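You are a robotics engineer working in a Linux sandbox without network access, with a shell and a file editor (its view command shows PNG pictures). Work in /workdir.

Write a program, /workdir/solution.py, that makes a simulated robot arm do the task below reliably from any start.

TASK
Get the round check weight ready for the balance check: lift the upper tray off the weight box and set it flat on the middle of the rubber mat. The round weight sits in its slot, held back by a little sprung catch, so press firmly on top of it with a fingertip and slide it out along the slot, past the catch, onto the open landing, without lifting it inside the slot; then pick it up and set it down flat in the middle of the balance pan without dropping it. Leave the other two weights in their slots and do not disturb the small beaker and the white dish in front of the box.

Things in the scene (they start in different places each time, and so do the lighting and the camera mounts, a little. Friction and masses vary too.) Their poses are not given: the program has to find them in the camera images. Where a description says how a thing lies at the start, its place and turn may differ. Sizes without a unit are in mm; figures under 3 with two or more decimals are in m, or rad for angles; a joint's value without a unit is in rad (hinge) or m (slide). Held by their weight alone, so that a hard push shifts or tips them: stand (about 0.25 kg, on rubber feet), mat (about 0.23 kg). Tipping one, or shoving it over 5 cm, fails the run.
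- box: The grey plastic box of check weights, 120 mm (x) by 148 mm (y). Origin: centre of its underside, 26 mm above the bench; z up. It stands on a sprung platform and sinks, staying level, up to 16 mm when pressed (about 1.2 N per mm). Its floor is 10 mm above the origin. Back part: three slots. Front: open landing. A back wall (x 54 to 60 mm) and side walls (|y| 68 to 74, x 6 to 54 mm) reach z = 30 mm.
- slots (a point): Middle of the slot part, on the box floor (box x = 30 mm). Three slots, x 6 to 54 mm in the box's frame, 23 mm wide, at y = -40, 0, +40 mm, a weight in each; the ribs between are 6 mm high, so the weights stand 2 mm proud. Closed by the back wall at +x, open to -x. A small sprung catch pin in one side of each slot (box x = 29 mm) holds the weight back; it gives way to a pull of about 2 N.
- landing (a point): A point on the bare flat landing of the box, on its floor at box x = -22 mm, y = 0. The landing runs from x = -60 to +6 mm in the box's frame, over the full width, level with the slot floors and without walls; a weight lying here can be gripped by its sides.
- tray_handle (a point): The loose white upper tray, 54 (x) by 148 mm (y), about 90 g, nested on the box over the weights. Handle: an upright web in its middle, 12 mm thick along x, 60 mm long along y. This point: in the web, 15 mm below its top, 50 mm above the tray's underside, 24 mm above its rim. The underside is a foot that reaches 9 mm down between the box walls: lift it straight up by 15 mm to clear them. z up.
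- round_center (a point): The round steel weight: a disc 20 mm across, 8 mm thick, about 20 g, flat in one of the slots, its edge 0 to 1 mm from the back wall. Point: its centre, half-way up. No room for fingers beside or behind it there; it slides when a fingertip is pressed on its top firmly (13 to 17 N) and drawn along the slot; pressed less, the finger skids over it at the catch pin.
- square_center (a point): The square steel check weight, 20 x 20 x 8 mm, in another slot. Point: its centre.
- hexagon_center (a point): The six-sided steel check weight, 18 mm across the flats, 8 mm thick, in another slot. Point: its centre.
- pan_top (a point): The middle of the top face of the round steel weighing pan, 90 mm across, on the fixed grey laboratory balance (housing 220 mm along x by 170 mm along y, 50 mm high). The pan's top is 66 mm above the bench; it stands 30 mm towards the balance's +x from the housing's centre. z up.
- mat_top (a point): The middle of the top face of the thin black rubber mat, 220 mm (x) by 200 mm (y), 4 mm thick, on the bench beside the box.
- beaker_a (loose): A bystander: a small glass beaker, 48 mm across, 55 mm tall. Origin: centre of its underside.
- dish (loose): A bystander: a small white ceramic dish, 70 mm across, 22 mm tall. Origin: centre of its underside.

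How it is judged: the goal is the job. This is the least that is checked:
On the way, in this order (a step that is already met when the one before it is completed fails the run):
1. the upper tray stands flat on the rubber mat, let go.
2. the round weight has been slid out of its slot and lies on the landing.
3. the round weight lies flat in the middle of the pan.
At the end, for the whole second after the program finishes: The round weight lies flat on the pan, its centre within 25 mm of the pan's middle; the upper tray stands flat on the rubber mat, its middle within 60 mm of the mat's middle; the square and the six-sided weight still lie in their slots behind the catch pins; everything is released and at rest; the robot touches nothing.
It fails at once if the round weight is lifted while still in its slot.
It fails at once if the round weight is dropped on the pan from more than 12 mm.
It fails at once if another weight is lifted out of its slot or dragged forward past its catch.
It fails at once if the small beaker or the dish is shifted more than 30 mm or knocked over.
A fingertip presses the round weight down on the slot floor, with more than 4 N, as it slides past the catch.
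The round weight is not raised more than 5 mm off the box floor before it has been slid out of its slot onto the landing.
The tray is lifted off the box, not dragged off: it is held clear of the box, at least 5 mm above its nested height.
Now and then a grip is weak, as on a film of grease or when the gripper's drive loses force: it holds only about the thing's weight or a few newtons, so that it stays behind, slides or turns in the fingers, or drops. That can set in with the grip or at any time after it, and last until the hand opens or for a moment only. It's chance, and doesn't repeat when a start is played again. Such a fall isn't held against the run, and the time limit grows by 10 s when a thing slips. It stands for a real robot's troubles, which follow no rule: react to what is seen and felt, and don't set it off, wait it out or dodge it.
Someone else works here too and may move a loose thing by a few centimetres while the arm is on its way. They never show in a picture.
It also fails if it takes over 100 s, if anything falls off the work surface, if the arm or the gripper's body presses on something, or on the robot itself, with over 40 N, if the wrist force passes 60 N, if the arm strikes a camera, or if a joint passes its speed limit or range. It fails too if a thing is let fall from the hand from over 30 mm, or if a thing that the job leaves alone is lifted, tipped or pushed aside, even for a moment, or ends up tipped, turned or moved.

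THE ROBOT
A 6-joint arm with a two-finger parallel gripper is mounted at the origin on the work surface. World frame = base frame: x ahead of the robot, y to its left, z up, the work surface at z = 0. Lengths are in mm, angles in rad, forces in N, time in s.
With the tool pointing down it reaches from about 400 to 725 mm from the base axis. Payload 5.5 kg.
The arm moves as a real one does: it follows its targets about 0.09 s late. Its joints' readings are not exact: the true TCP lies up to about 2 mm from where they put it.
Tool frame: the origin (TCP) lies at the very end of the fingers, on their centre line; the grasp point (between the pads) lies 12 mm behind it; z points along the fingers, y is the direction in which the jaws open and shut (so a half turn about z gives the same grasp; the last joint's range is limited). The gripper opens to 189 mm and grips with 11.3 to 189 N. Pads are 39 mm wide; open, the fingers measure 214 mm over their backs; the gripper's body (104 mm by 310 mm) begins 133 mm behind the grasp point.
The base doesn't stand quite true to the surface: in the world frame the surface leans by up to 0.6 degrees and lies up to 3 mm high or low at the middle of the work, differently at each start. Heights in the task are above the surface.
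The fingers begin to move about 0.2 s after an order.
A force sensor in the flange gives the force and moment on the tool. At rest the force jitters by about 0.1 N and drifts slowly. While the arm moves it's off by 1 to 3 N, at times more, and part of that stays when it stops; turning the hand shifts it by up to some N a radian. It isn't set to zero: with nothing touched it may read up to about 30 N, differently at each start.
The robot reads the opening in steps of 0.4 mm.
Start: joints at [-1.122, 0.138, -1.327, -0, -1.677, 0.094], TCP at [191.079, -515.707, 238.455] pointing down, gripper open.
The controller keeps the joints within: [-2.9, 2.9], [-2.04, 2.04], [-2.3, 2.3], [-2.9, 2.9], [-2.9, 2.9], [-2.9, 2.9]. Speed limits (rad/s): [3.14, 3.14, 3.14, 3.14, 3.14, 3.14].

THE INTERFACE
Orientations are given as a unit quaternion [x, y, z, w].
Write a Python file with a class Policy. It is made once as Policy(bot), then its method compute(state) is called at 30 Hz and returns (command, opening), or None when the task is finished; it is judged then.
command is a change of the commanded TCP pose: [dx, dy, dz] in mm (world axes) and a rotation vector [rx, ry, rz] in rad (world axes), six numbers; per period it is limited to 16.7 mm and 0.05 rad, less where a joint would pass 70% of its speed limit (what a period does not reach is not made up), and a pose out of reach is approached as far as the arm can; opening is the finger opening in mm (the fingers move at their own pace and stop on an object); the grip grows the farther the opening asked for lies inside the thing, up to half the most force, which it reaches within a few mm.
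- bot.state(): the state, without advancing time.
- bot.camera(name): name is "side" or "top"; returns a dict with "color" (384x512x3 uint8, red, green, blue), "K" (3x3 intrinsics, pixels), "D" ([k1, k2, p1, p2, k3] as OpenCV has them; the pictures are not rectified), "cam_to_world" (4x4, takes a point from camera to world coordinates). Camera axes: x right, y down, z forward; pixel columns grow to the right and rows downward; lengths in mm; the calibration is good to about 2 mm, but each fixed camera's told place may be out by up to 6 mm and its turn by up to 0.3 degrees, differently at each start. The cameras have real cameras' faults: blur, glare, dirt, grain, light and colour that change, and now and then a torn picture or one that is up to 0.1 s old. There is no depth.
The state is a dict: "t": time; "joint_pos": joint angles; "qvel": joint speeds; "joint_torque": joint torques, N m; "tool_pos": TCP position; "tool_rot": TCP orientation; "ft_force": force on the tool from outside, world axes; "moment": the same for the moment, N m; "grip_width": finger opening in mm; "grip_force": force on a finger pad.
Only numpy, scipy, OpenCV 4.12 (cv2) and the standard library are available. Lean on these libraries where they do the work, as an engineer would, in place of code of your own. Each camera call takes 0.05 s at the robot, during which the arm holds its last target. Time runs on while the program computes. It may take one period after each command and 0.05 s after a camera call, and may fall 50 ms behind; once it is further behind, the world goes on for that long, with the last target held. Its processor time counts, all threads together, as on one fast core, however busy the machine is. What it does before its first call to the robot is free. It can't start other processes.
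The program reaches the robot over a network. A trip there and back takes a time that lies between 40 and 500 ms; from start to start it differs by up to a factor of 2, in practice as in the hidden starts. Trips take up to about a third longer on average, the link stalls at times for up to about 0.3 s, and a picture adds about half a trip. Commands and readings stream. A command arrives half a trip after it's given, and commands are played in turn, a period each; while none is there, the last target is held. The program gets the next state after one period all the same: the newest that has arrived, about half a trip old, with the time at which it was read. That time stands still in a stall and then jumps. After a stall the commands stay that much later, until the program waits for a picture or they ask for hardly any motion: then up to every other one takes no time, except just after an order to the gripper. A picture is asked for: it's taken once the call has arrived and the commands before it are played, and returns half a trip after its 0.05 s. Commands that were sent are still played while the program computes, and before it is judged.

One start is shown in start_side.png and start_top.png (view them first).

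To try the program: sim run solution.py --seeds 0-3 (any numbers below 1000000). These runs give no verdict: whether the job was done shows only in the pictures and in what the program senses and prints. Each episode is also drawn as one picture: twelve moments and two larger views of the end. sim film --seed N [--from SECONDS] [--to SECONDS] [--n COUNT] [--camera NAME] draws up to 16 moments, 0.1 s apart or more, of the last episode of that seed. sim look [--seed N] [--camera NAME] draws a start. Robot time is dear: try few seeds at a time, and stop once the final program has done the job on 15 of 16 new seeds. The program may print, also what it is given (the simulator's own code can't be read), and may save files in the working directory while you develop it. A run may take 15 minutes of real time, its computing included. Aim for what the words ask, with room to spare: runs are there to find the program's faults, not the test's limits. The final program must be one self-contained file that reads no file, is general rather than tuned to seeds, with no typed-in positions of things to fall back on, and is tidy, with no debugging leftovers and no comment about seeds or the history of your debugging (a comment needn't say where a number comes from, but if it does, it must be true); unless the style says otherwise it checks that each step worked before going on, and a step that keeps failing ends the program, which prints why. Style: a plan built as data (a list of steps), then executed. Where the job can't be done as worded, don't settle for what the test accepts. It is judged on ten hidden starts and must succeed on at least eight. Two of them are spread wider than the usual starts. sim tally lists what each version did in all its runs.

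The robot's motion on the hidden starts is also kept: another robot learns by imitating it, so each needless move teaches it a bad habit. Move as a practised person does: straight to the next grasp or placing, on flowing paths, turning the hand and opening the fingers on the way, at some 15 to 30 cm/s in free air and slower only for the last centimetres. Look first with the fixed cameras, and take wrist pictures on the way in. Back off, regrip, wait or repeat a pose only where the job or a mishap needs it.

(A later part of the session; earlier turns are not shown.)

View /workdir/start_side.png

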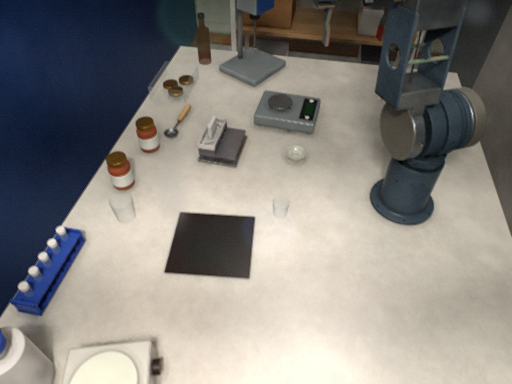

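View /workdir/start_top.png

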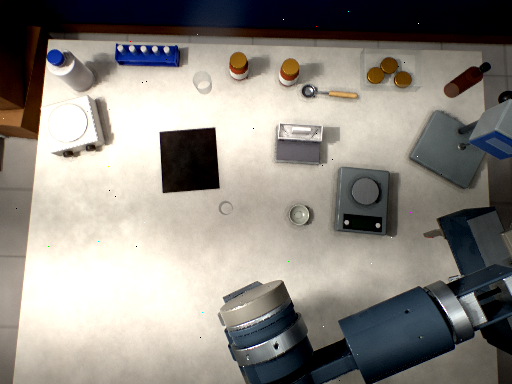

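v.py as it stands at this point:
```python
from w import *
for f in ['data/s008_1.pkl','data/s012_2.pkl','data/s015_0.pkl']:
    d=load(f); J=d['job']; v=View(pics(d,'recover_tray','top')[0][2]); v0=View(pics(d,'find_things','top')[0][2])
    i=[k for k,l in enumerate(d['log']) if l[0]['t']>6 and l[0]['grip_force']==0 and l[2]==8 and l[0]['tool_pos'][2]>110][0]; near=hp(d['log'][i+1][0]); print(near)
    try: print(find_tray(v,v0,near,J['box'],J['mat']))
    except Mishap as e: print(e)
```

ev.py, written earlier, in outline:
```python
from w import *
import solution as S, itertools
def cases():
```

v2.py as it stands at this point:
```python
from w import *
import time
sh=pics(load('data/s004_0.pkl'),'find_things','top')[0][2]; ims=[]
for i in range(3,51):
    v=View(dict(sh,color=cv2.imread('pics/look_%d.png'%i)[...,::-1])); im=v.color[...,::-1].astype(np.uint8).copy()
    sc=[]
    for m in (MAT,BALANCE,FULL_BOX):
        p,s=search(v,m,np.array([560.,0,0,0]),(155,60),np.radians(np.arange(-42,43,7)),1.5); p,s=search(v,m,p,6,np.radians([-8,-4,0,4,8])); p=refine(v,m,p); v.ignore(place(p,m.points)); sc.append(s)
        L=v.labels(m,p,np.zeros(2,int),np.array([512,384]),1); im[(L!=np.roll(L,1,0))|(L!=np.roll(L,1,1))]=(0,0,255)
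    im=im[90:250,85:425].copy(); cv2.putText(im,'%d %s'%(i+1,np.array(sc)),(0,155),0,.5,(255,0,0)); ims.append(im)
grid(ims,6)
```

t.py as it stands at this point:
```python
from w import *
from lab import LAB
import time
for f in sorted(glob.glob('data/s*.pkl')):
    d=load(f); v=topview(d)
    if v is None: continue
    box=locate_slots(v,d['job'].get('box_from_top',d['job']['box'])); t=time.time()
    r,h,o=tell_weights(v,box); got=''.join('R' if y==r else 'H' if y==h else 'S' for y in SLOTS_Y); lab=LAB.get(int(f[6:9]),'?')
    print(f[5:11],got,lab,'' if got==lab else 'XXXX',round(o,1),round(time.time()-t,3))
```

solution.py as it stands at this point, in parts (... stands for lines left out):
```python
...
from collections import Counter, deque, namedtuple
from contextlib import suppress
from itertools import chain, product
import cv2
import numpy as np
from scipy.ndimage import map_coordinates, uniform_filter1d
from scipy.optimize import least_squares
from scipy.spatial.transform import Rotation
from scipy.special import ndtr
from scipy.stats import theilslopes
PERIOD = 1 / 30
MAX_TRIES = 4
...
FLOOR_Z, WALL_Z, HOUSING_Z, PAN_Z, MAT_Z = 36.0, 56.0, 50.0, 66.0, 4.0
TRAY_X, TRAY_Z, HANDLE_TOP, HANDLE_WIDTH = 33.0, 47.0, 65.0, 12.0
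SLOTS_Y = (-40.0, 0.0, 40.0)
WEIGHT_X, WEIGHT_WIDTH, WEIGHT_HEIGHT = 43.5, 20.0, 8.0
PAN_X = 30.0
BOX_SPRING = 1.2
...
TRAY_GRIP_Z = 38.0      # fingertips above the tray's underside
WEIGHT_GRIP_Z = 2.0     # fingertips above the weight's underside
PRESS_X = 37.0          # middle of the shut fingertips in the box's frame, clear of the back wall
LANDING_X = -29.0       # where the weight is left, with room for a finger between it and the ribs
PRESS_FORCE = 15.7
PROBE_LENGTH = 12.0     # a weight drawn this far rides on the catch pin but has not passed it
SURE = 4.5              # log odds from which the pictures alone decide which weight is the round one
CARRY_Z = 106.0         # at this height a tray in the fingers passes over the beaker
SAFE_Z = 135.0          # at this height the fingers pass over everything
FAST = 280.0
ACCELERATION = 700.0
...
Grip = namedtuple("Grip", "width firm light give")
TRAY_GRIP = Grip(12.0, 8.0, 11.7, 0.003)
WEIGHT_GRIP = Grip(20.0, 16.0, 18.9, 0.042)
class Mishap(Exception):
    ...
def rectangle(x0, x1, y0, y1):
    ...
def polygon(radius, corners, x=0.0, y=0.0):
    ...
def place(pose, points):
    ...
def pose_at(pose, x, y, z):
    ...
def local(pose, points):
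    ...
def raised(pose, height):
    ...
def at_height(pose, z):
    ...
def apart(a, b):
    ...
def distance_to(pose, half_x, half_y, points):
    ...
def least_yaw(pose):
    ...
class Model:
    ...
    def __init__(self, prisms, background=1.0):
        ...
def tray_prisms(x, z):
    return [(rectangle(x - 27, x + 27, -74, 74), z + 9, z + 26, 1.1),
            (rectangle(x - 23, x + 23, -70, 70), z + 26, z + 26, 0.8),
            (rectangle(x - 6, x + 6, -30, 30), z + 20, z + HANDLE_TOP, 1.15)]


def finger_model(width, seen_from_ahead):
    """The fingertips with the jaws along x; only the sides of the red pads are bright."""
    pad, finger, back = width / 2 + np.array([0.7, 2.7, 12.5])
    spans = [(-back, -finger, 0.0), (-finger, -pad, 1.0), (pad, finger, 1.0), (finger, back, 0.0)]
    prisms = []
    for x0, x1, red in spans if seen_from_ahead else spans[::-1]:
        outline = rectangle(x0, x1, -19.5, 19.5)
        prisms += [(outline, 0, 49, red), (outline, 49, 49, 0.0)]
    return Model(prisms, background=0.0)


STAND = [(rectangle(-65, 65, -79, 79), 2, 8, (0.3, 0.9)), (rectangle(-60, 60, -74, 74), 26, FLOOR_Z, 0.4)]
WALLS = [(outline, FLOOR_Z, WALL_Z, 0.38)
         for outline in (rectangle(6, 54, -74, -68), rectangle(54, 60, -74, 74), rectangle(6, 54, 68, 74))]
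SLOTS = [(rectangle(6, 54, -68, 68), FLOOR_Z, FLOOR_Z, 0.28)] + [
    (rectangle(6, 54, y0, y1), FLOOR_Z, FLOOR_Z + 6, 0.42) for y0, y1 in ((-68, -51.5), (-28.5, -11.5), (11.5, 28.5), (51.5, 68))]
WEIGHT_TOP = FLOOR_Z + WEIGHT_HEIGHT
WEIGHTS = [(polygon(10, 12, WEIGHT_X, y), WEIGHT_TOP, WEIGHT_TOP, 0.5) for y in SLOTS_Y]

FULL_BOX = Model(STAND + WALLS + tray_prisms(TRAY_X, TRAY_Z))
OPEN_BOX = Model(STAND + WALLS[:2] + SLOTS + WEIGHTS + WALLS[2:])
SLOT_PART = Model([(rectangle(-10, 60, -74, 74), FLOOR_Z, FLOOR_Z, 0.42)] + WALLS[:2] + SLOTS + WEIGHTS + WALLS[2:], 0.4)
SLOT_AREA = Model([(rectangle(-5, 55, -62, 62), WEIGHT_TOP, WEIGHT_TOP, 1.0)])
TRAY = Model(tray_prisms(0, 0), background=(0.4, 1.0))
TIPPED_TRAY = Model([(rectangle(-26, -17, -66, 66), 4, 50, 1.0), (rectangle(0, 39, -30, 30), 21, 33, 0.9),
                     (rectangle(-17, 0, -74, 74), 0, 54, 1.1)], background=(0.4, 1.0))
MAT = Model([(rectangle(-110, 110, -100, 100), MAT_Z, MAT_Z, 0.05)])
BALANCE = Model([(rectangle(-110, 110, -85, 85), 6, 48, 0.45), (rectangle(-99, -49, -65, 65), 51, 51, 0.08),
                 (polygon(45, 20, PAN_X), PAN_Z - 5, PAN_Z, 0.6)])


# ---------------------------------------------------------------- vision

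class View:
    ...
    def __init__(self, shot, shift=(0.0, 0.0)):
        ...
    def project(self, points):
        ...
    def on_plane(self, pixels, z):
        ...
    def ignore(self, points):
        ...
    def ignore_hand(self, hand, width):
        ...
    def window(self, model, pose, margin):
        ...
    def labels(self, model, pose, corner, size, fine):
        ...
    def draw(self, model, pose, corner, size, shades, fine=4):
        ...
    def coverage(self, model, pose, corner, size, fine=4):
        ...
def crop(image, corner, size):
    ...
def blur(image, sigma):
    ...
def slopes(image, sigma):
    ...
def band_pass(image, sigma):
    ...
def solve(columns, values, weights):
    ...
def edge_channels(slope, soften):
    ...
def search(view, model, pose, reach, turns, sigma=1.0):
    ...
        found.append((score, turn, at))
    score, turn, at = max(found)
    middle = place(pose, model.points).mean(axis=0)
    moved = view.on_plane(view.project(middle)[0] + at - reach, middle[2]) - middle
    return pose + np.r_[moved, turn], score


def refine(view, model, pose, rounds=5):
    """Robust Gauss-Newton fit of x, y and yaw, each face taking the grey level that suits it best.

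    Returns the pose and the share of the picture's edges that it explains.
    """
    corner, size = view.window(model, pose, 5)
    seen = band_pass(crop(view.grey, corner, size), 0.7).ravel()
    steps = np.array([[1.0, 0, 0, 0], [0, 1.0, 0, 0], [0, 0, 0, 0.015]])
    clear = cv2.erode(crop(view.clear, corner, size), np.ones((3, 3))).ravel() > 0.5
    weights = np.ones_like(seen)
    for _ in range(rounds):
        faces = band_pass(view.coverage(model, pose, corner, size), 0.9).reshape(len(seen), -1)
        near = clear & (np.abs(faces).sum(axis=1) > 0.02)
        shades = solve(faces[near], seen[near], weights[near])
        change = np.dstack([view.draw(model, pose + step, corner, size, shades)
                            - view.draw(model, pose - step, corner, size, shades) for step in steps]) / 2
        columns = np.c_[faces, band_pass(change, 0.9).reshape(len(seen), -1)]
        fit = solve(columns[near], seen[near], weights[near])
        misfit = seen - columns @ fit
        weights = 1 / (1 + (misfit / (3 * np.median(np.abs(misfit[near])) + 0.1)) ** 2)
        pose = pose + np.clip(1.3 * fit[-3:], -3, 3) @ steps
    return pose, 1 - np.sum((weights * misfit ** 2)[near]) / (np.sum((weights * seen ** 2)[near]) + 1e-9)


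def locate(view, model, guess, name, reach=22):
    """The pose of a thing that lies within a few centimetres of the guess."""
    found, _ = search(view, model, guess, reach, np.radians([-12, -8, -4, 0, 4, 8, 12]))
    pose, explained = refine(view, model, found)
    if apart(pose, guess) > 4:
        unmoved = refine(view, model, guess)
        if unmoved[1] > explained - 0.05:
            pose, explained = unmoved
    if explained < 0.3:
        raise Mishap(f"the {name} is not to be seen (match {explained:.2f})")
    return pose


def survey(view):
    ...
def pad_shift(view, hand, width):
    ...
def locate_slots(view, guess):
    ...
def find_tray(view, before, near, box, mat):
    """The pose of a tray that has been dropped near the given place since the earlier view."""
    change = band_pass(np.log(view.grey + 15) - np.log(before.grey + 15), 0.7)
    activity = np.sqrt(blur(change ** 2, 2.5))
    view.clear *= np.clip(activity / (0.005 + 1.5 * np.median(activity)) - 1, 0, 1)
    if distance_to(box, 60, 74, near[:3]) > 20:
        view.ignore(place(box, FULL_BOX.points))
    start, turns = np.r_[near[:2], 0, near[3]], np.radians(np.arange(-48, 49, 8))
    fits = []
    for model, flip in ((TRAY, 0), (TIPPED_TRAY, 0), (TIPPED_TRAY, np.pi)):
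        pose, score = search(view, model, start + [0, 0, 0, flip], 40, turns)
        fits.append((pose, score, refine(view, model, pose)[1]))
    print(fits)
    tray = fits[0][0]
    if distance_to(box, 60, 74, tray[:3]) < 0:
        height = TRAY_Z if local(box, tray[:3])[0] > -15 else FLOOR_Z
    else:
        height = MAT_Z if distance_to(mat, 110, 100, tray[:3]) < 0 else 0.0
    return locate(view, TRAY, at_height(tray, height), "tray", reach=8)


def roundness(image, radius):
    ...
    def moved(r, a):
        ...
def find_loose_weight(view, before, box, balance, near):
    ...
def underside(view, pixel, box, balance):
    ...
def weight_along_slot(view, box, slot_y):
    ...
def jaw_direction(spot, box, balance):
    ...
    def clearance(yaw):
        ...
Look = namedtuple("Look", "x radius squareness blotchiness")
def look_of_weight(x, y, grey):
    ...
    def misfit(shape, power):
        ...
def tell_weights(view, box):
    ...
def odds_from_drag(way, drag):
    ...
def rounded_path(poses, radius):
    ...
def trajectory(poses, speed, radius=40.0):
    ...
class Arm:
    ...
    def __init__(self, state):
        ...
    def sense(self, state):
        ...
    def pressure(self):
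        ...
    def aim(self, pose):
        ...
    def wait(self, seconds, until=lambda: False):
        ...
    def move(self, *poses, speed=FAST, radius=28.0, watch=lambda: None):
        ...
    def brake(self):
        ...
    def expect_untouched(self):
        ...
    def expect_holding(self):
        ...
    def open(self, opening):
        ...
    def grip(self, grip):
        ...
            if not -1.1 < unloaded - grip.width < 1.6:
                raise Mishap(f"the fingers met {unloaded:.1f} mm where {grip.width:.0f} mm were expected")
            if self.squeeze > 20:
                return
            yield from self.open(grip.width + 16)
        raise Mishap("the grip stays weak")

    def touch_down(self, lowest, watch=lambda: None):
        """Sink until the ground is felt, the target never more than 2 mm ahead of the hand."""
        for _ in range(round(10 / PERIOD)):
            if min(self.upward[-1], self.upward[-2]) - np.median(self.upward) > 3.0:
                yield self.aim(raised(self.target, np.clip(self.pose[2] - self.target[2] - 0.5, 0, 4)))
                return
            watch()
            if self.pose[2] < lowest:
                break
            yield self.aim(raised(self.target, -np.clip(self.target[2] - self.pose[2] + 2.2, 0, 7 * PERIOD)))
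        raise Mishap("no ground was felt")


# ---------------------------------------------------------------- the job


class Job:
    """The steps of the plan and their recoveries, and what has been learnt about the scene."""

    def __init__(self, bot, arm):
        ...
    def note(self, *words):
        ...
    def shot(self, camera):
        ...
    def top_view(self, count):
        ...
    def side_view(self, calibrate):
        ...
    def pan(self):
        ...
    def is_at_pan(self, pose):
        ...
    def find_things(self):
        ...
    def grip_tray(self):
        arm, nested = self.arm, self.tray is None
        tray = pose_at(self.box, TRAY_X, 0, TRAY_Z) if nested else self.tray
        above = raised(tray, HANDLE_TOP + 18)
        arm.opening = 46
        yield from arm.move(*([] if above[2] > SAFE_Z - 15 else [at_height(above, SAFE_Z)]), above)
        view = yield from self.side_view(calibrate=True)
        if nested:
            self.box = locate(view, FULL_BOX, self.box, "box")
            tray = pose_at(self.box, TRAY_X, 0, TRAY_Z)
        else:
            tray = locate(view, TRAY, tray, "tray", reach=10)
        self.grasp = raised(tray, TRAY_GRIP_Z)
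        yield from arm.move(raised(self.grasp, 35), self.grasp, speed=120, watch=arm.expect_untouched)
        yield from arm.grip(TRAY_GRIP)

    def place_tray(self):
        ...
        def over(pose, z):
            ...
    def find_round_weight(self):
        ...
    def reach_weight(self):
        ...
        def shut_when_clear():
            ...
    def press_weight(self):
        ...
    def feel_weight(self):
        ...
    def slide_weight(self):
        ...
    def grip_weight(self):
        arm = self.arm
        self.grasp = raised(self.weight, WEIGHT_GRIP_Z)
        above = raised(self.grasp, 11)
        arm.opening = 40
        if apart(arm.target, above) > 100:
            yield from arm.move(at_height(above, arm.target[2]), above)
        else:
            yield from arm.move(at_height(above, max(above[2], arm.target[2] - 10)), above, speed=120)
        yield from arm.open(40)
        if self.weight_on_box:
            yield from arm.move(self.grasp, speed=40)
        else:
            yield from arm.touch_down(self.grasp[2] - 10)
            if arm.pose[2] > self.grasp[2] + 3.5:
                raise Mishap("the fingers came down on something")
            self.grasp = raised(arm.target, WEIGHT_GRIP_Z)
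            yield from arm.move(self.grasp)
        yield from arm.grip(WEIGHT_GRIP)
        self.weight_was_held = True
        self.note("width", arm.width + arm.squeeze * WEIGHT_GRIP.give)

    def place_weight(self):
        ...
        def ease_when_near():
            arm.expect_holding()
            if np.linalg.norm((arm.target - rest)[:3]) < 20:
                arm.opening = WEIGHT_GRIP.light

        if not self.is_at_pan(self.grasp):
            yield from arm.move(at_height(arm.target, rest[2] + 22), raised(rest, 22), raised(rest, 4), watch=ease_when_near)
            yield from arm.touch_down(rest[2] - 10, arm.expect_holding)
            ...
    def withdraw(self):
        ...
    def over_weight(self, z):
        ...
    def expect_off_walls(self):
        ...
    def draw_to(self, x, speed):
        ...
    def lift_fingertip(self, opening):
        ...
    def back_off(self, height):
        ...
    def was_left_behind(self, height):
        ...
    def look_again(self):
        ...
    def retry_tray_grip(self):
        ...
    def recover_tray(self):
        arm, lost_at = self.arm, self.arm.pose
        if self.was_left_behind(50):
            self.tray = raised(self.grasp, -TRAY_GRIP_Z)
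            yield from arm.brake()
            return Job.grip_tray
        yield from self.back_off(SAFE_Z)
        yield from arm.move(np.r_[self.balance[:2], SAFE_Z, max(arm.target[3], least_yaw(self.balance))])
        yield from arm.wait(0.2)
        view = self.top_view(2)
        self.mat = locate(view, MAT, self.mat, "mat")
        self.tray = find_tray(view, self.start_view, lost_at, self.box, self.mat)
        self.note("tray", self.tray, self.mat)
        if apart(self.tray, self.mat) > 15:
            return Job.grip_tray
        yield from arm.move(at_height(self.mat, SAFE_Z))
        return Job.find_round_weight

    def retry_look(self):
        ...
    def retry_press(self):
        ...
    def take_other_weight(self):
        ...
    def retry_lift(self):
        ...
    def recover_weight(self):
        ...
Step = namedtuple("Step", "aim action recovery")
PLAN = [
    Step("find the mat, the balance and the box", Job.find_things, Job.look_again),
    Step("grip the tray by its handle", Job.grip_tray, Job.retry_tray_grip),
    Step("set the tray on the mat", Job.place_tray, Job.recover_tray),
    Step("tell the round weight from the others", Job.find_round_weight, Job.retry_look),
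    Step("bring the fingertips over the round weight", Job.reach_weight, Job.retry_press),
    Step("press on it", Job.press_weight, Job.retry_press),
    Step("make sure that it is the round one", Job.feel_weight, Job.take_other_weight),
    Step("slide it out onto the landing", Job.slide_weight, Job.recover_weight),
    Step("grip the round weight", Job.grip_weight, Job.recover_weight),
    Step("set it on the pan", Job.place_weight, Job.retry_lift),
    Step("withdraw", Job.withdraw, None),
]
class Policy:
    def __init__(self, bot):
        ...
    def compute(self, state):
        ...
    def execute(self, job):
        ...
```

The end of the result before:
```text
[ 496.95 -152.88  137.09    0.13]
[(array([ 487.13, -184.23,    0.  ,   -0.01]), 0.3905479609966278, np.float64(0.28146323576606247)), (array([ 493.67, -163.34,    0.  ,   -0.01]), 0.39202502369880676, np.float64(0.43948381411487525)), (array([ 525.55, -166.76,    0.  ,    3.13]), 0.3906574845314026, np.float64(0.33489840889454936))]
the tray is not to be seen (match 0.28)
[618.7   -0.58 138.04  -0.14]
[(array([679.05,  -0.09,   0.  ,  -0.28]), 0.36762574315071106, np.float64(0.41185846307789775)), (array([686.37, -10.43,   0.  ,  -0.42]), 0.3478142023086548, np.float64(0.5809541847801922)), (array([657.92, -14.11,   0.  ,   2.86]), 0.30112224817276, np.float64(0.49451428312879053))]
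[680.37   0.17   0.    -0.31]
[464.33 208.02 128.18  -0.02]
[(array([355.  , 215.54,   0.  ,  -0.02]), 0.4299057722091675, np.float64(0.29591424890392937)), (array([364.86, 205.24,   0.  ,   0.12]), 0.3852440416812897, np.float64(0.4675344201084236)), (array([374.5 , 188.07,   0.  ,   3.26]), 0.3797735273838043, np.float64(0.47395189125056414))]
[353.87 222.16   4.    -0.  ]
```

```bash
cd /workdir; python3 - <<'E'
s=open('solution.py').read()
def rep(a,b):
    global s
    assert a in s,a
    s=s.replace(a,b)
def between(a,b,new):
    global s
    i=s.index(a); j=s.index(b,i); s=s[:i]+new+s[j:]
between("TIPPED_TRAY =","MAT = Model","")
between("    start, turns = np.r_[near","    if distance_to(box, 60, 74, tray","    tray, _ = search(view, TRAY, at_height(near, 0), 40, np.radians(np.arange(-48, 49, 8)))\n")
rep('''            (rectangle(x - 23, x + 23, -70, 70), z + 26, z + 26, 0.8),
''','''            (rectangle(x - 24, x + 24, -71, 71), z + 26, z + 26, 0.65),
            (rectangle(x - 19, x + 19, -66, 66), z + 21, z + 21, 0.9),
''')
between("    def touch_down(self","# ---------------------------------------------------------------- the job",'''    def sink(self, lowest, watch=lambda: None):
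        """Creep down, the target never far ahead of the hand; returns whether something was felt on the way."""
        for _ in range(round(10 / PERIOD)):
            if min(self.upward[-1], self.upward[-2]) - np.median(self.upward) > 3.0:
                yield self.aim(raised(self.target, np.clip(self.pose[2] - self.target[2] - 0.5, 0, 4)))
                return True
            watch()
            if self.target[2] < lowest:
                break
            yield self.aim(raised(self.target, -np.clip(self.target[2] - self.pose[2] + 2.2, 0, 7 * PERIOD)))
        return False

    def touch_down(self, lowest, watch=lambda: None):
        if not (yield from self.sink(lowest, watch)):
            raise Mishap("no ground was felt")


''')
rep('''        yield from arm.move(raised(self.grasp, 35), self.grasp, speed=120, watch=arm.expect_untouched)
''','''        if tray[2] > MAT_Z:
            yield from arm.move(raised(self.grasp, 35), self.grasp, speed=120, watch=arm.expect_untouched)
        else:                               # it has fallen, may lie tipped, and no spring is under it
            yield from arm.move(raised(self.grasp, 35), raised(self.grasp, 24), speed=80)
            yield from arm.sink(self.grasp[2] + 2, arm.expect_untouched)
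''')
rep("rest[2] - 10, arm.expect_holding","rest[2] - 12, arm.expect_holding")
rep("self.grasp[2] - 10)","self.grasp[2] - 12)")
rep("if explained < 0.3:","if explained < 0.2:")
open('solution.py','w').write(s)
E
python3 v.py; cat > v2.py <<'E'
from ev import *
seen=set(); rng=np.random.default_rng(0)
for c in cases():
    if c['name'][:4] in seen: continue
    seen.add(c['name'][:4])
    top=survey(View(c['top']))[2]; g=locate(c['grip'],FULL_BOX,top,''); t=pose_at(g,33,0,47)
    print(c['name'],(g-top)[:2],round(refine(c['grip'],FULL_BOX,g)[1],2),[(locate(c['grip'],TRAY,t+d,'',reach=10)-t)[[0,1,3]] for d in (np.zeros(4),np.array([-6,10,0,.05]))],round(refine(c['grip'],TRAY,t)[1],2))
E
python3 v2.py
```

```text
[ 496.95 -152.88  137.09    0.13]
[ 487.86 -181.65    0.      0.  ]
[618.7   -0.58 138.04  -0.14]
[675.68 -19.89   0.    -0.29]
[464.33 208.02 128.18  -0.02]
[372.95 210.54   4.     0.04]
s000_0 [-0.88  0.09] 0.86 [array([-0.25, -3.19, -0.01]), array([-9.14, 17.41, -0.01])] 0.71
s001_0 [ 0.73 -0.76] 0.79 [array([ 0.52, -1.49,  0.01]), array([ 0.65, -1.28,  0.01])] 0.6
s002_0 [-4.08  4.59] 0.8 [array([ 0.7 , -1.63,  0.  ]), array([-7.35, 16.86,  0.  ])] 0.61
s003_0 [ 5.43 12.15] 0.67 [array([ 0.63, -0.92,  0.  ]), array([ 0.7, -0.9, -0. ])] 0.63
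s004_0 [ 3.89 -4.18] 0.76 [array([ 0.23, -1.59,  0.01]), array([ 0.17, -0.46,  0.01])] 0.74
s005_0 [-0.11  3.48] 0.92 [array([ 0.67,  1.94, -0.  ]), array([-6.53, 14.33, -0.  ])] 0.67
s006_0 [-2.73  2.69] 0.85 [array([ 0.68,  0.91, -0.  ]), array([ 0.69,  0.81, -0.  ])] 0.77
s007_0 [-1.73  0.22] 0.64 [array([ 0.2 , -1.07, -0.03]), array([-8.8 , 17.19, -0.02])] 0.54
s008_0 [-1.96 17.87] 0.47 [array([-17.35,  29.87,  -0.05]), array([-17.41,  29.85,  -0.05])] 0.25
s009_0 [-6.01 -0.81] 0.72 [array([-0.38,  2.3 ,  0.  ]), array([-0.61,  2.75,  0.01])] 0.67
s010_0 [ 1.85 -0.35] 0.87 [array([ 0.62, -0.56,  0.  ]), array([ 0.78, -1.06,  0.01])] 0.78
s011_0 [4.09 1.01] 0.75 [array([0.74, 1.92, 0.  ]), array([-8.11, 17.7 ,  0.01])] 0.65
s012_0 [-4.93 -3.73] 0.63 [array([ 1.9 , -2.62,  0.01]), array([-6.7 , 15.05,  0.02])] 0.46
s013_0 [-7.18  0.36] 0.85 [array([ 1.08, -1.72,  0.01]), array([-6.88, 18.76,  0.  ])] 0.63
s014_0 [-1.15 -0.05] 0.52 [array([ 0.05,  0.55, -0.  ]), array([-30.46,  31.75,   0.01])] 0.63
s015_0 [-4.15  3.3 ] 0.55 [array([ 1.62, -0.11,  0.02]), array([1.1 , 1.05, 0.01])] 0.47
```

```bash
cd /workdir; cat > v2.py <<'E'
from ev import *
seen=set(); ims=[]
for c in cases():
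    if c['name'][:4] in seen: continue
    seen.add(c['name'][:4])
    top=survey(View(c['top']))[2]; g=locate(c['grip'],FULL_BOX,top,'')
    print(c['name'],(g-top)[:2],[ '%.0f:%.2f'%((r[0]-top)[1],r[1]) for r in [refine(c['grip'],FULL_BOX,g+[0,dy,0,0]) for dy in (-16,-8,0,8,16)]])
    if c['name'][:4] in('s008','s014','s015','s003'):
        v=c['grip']; ims.append(zoom(v,place(g,FULL_BOX.points).mean(0),6,42)[0]); v.color*=.6+.4*v.clear[...,None]; ims.append(overlay(v,FULL_BOX,g,6,42))
grid(ims,4)
E
python3 v2.py
```

View /workdir/pics/a.png

```text
s000_0 [-0.88  0.09] ['-11:0.61', '-0:0.85', '-0:0.86', '1:0.85', '4:0.81']
s001_0 [ 0.73 -0.76] ['-17:0.38', '-1:0.77', '-1:0.79', '2:0.76', '19:0.45']
s002_0 [-4.08  4.59] ['-11:0.51', '5:0.80', '5:0.80', '5:0.79', '13:0.68']
s003_0 [ 5.43 12.15] ['-7:0.54', '11:0.66', '12:0.67', '14:0.66', '21:0.60']
s004_0 [ 3.89 -4.18] ['-12:0.65', '-4:0.76', '-4:0.76', '-4:0.75', '4:0.60']
s005_0 [-0.11  3.48] ['-8:0.72', '2:0.91', '5:0.92', '7:0.91', '18:0.66']
s006_0 [-2.73  2.69] ['-6:0.71', '3:0.85', '3:0.85', '3:0.85', '17:0.62']
s007_0 [-1.73  0.22] ['-12:0.44', '-0:0.62', '0:0.64', '3:0.58', '6:0.49']
s008_0 [-1.96 17.87] ['6:0.49', '6:0.51', '18:0.47', '20:0.46', '33:0.33']
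s009_0 [-6.01 -0.81] ['-17:0.61', '-1:0.70', '-1:0.72', '5:0.70', '15:0.66']
s010_0 [ 1.85 -0.35] ['-12:0.63', '-1:0.86', '-0:0.87', '2:0.85', '5:0.82']
s011_0 [4.09 1.01] ['-6:0.61', '1:0.75', '1:0.75', '1:0.75', '14:0.38']
s012_0 [-4.93 -3.73] ['-17:0.32', '-4:0.62', '-4:0.63', '0:0.53', '9:0.56']
s013_0 [-7.18  0.36] ['-18:0.58', '0:0.84', '0:0.85', '1:0.84', '8:0.71']
s014_0 [-1.15 -0.05] ['-16:0.37', '-1:0.47', '-0:0.52', '12:0.43', '14:0.33']
s015_0 [-4.15  3.3 ] ['-12:0.21', '3:0.53', '4:0.55', '6:0.51', '21:0.34']
```

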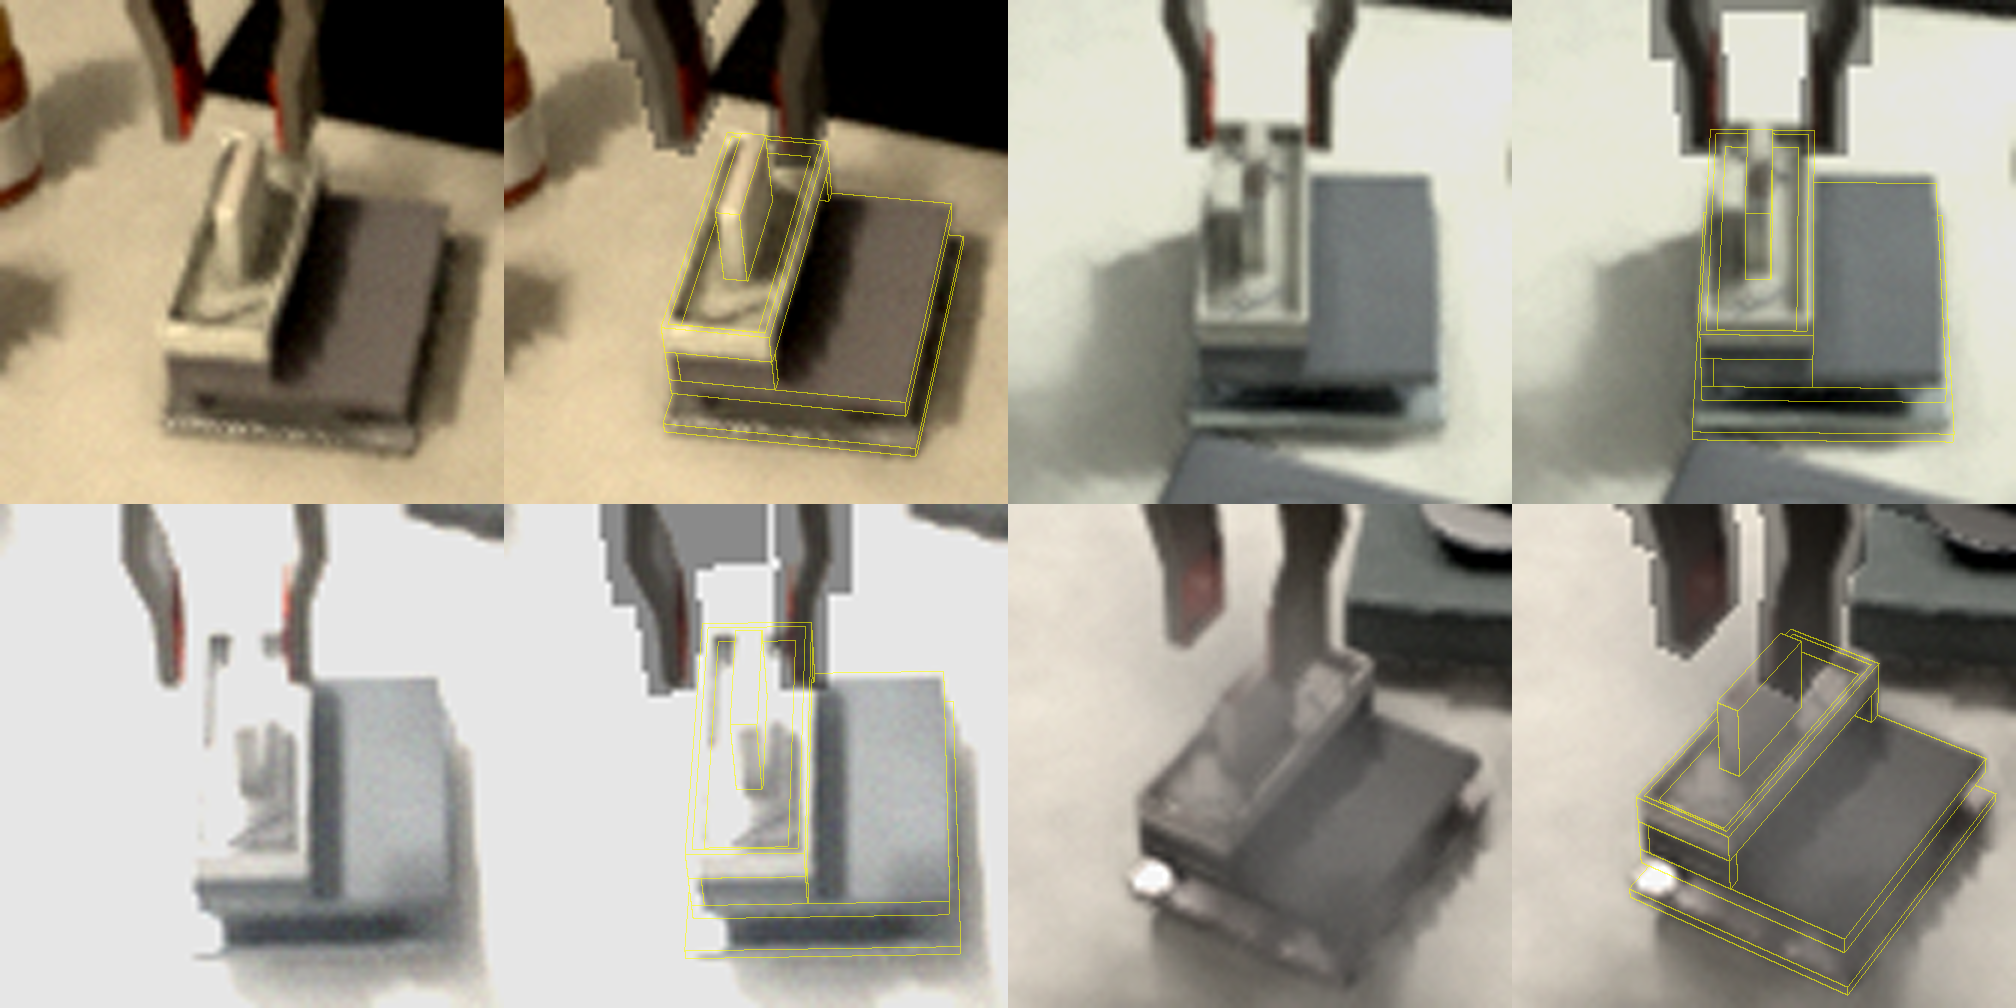

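```bash
cd /workdir; python3 - <<'E'
s=open('solution.py').read()
def rep(a,b):
    global s
    assert a in s,a
    s=s.replace(a,b)
def between(a,b,new):
    global s
    i=s.index(a); j=s.index(b,i); s=s[:i]+new+s[j:]
rep("(0.3, 0.9)), (rectangle(-60, 60, -74, 74), 26, FLOOR_Z, 0.4)]","(0.3, 0.9)), (rectangle(-52, 52, -66, 66), 8, 8, 0.15),\n         (rectangle(-60, 60, -74, 74), 26, FLOOR_Z, 0.4)]")
between("    pose, explained = refine(view, model, found)","    if explained < 0.2","""    starts = [found, guess] if apart(found, guess) > 4 else [found]
    if np.hypot(*(view.eye - found[:3])[:2]) > 0.7 * view.eye[2]:   # a slanting view has false fits along its line of sight
        starts += [found + [0, way, 0, 0] for way in (-9, 9)]
    pose, _ = max((refine(view, model, start, rounds=3) for start in starts), key=lambda fit: fit[1])
    pose, explained = refine(view, model, pose, rounds=3)
""")
rep("def refine(view, model, pose, rounds=5):","def refine(view, model, pose, rounds=6):")
between("        arm, nested = self.arm, self.tray is None","        self.grasp = raised(tray",'''        arm, nested = self.arm, self.tray is None
        tray = pose_at(self.box, TRAY_X, 0, TRAY_Z) if nested else self.tray
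        above = raised(tray, HANDLE_TOP + 18)
        arm.opening = 46 if nested else 56
        if nested:
            yield from arm.move(above)
            view = yield from self.side_view(calibrate=True)
            self.box = locate(view, FULL_BOX, self.box, "box")
            tray = pose_at(self.box, TRAY_X, 0, TRAY_Z)
        else:
            yield from arm.move(at_height(above, max(above[2], arm.target[2])), above)
''')
rep('''            self.tray = raised(self.grasp, -TRAY_GRIP_Z)
''','')
open('solution.py','w').write(s)
E
cat > v2.py <<'E'
from ev import *
import time
A=[]
for c in cases():
    top=survey(View(c['top']))[2]; t=time.time(); g=locate(c['grip'],FULL_BOX,top,''); t=time.time()-t; o=[c['name'],(g-top)[:2].round(),round(refine(c['grip'],FULL_BOX,g)[1],2),round(t,2)]
    if 'press' in c:
        p=locate(c['press'],OPEN_BOX,g,''); tp=locate_slots(c['open'],g); A.append(np.r_[(p-g)[[0,1,3]],(g-tp)[[0,1,3]]]*[1,1,100,1,1,100]); o+=[A[-1].round(1),round(refine(c['press'],OPEN_BOX,p)[1],2)]
    print(*o)
print(np.mean(A,0),np.std(A,0))
E
OMP_NUM_THREADS=1 python3 v2.py; python3 t.py | grep -c XXXX
```

```text
s000_0 [-1. -1.] 0.87 0.11 [-0.6  4.2  1.3  0.4 -1.3  0.1] 0.92
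s000_1 [-1. -1.] 0.88 0.14 [-0.9  4.   1.4  0.3 -1.8  0. ] 0.92
s001_0 [ 1. -1.] 0.81 0.12 [ 0.5  0.7 -0.1  2.3 -1.2  0.1] 0.93
s001_1 [ 0. -1.] 0.82 0.14 [ 1.7 -0.2 -0.1  1.9 -0.9  0.1] 0.92
s002_0 [-5.  5.] 0.81 0.17 [ 0.5  0.4  2.  -5.3  1.9 -1.5] 0.89
s002_1 [-6.  5.] 0.81 0.18 [ 0.6  1.1  1.8 -5.7  2.4 -1.4] 0.89
s003_0 [ 5. 13.] 0.69 0.16 [-2.3  4.2  0.1 -0.5  5.6 -0.5] 0.74
s004_0 [ 4. -4.] 0.77 0.17 [-2.6  4.8 -0.3  5.  -5.   0.2] 0.76
s005_0 [0. 5.] 0.94 0.14
s005_1 [0. 6.] 0.94 0.11 [-0.2 -0.1  0.4  0.4  5.3 -0.3] 0.93
s006_0 [-3.  4.] 0.87 0.13 [ 0.7 -0.8  0.1 -0.4  3.5  0.2] 0.92
s006_1 [-3.  3.] 0.87 0.12 [ 1.4 -0.1 -0.1 -1.   2.8  0.3] 0.91
s007_0 [-2.  1.] 0.71 0.17 [-0.8  1.4  1.2 -0.3  0.5 -0.6] 0.8
s008_0 [-1. 17.] 0.6 0.14 [-1.3  0.9  0.4 -0.6 17.   0.1] 0.74
s008_1 [-2. 19.] 0.6 0.11
s009_0 [-7.  5.] 0.77 0.1 [-0.  -1.4  0.3 -4.7  3.5 -0.3] 0.81
s009_1 [-8.  5.] 0.76 0.11 [ 1.3 -4.1  0.2 -5.3  3.2 -0.1] 0.8
s010_0 [ 2. -0.] 0.89 0.14 [-0.5  4.8 -0.   4.2 -1.8  0.4] 0.92
s011_0 [5. 2.] 0.77 0.14 [-0.1  0.6  0.6  7.1  3.  -1.1] 0.77
s012_0 [-6. -5.] 0.65 0.2
s012_1 [-6. -5.] 0.64 0.17 [ 1.3 -0.2 -0.7 -2.2 -3.4  0.1] 0.82
s012_2 [-6. -6.] 0.63 0.18
s013_0 [-8.  0.] 0.87 0.17 [-0.1  2.   1.1 -6.9 -0.7 -0.1] 0.93
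s014_0 [-1.  1.] 0.54 0.17
s015_0 [-5.  4.] 0.54 0.17
[-0.07  1.16  0.5  -0.6   1.71 -0.22] [1.16 2.28 0.73 3.7  4.6  0.53]
2
```

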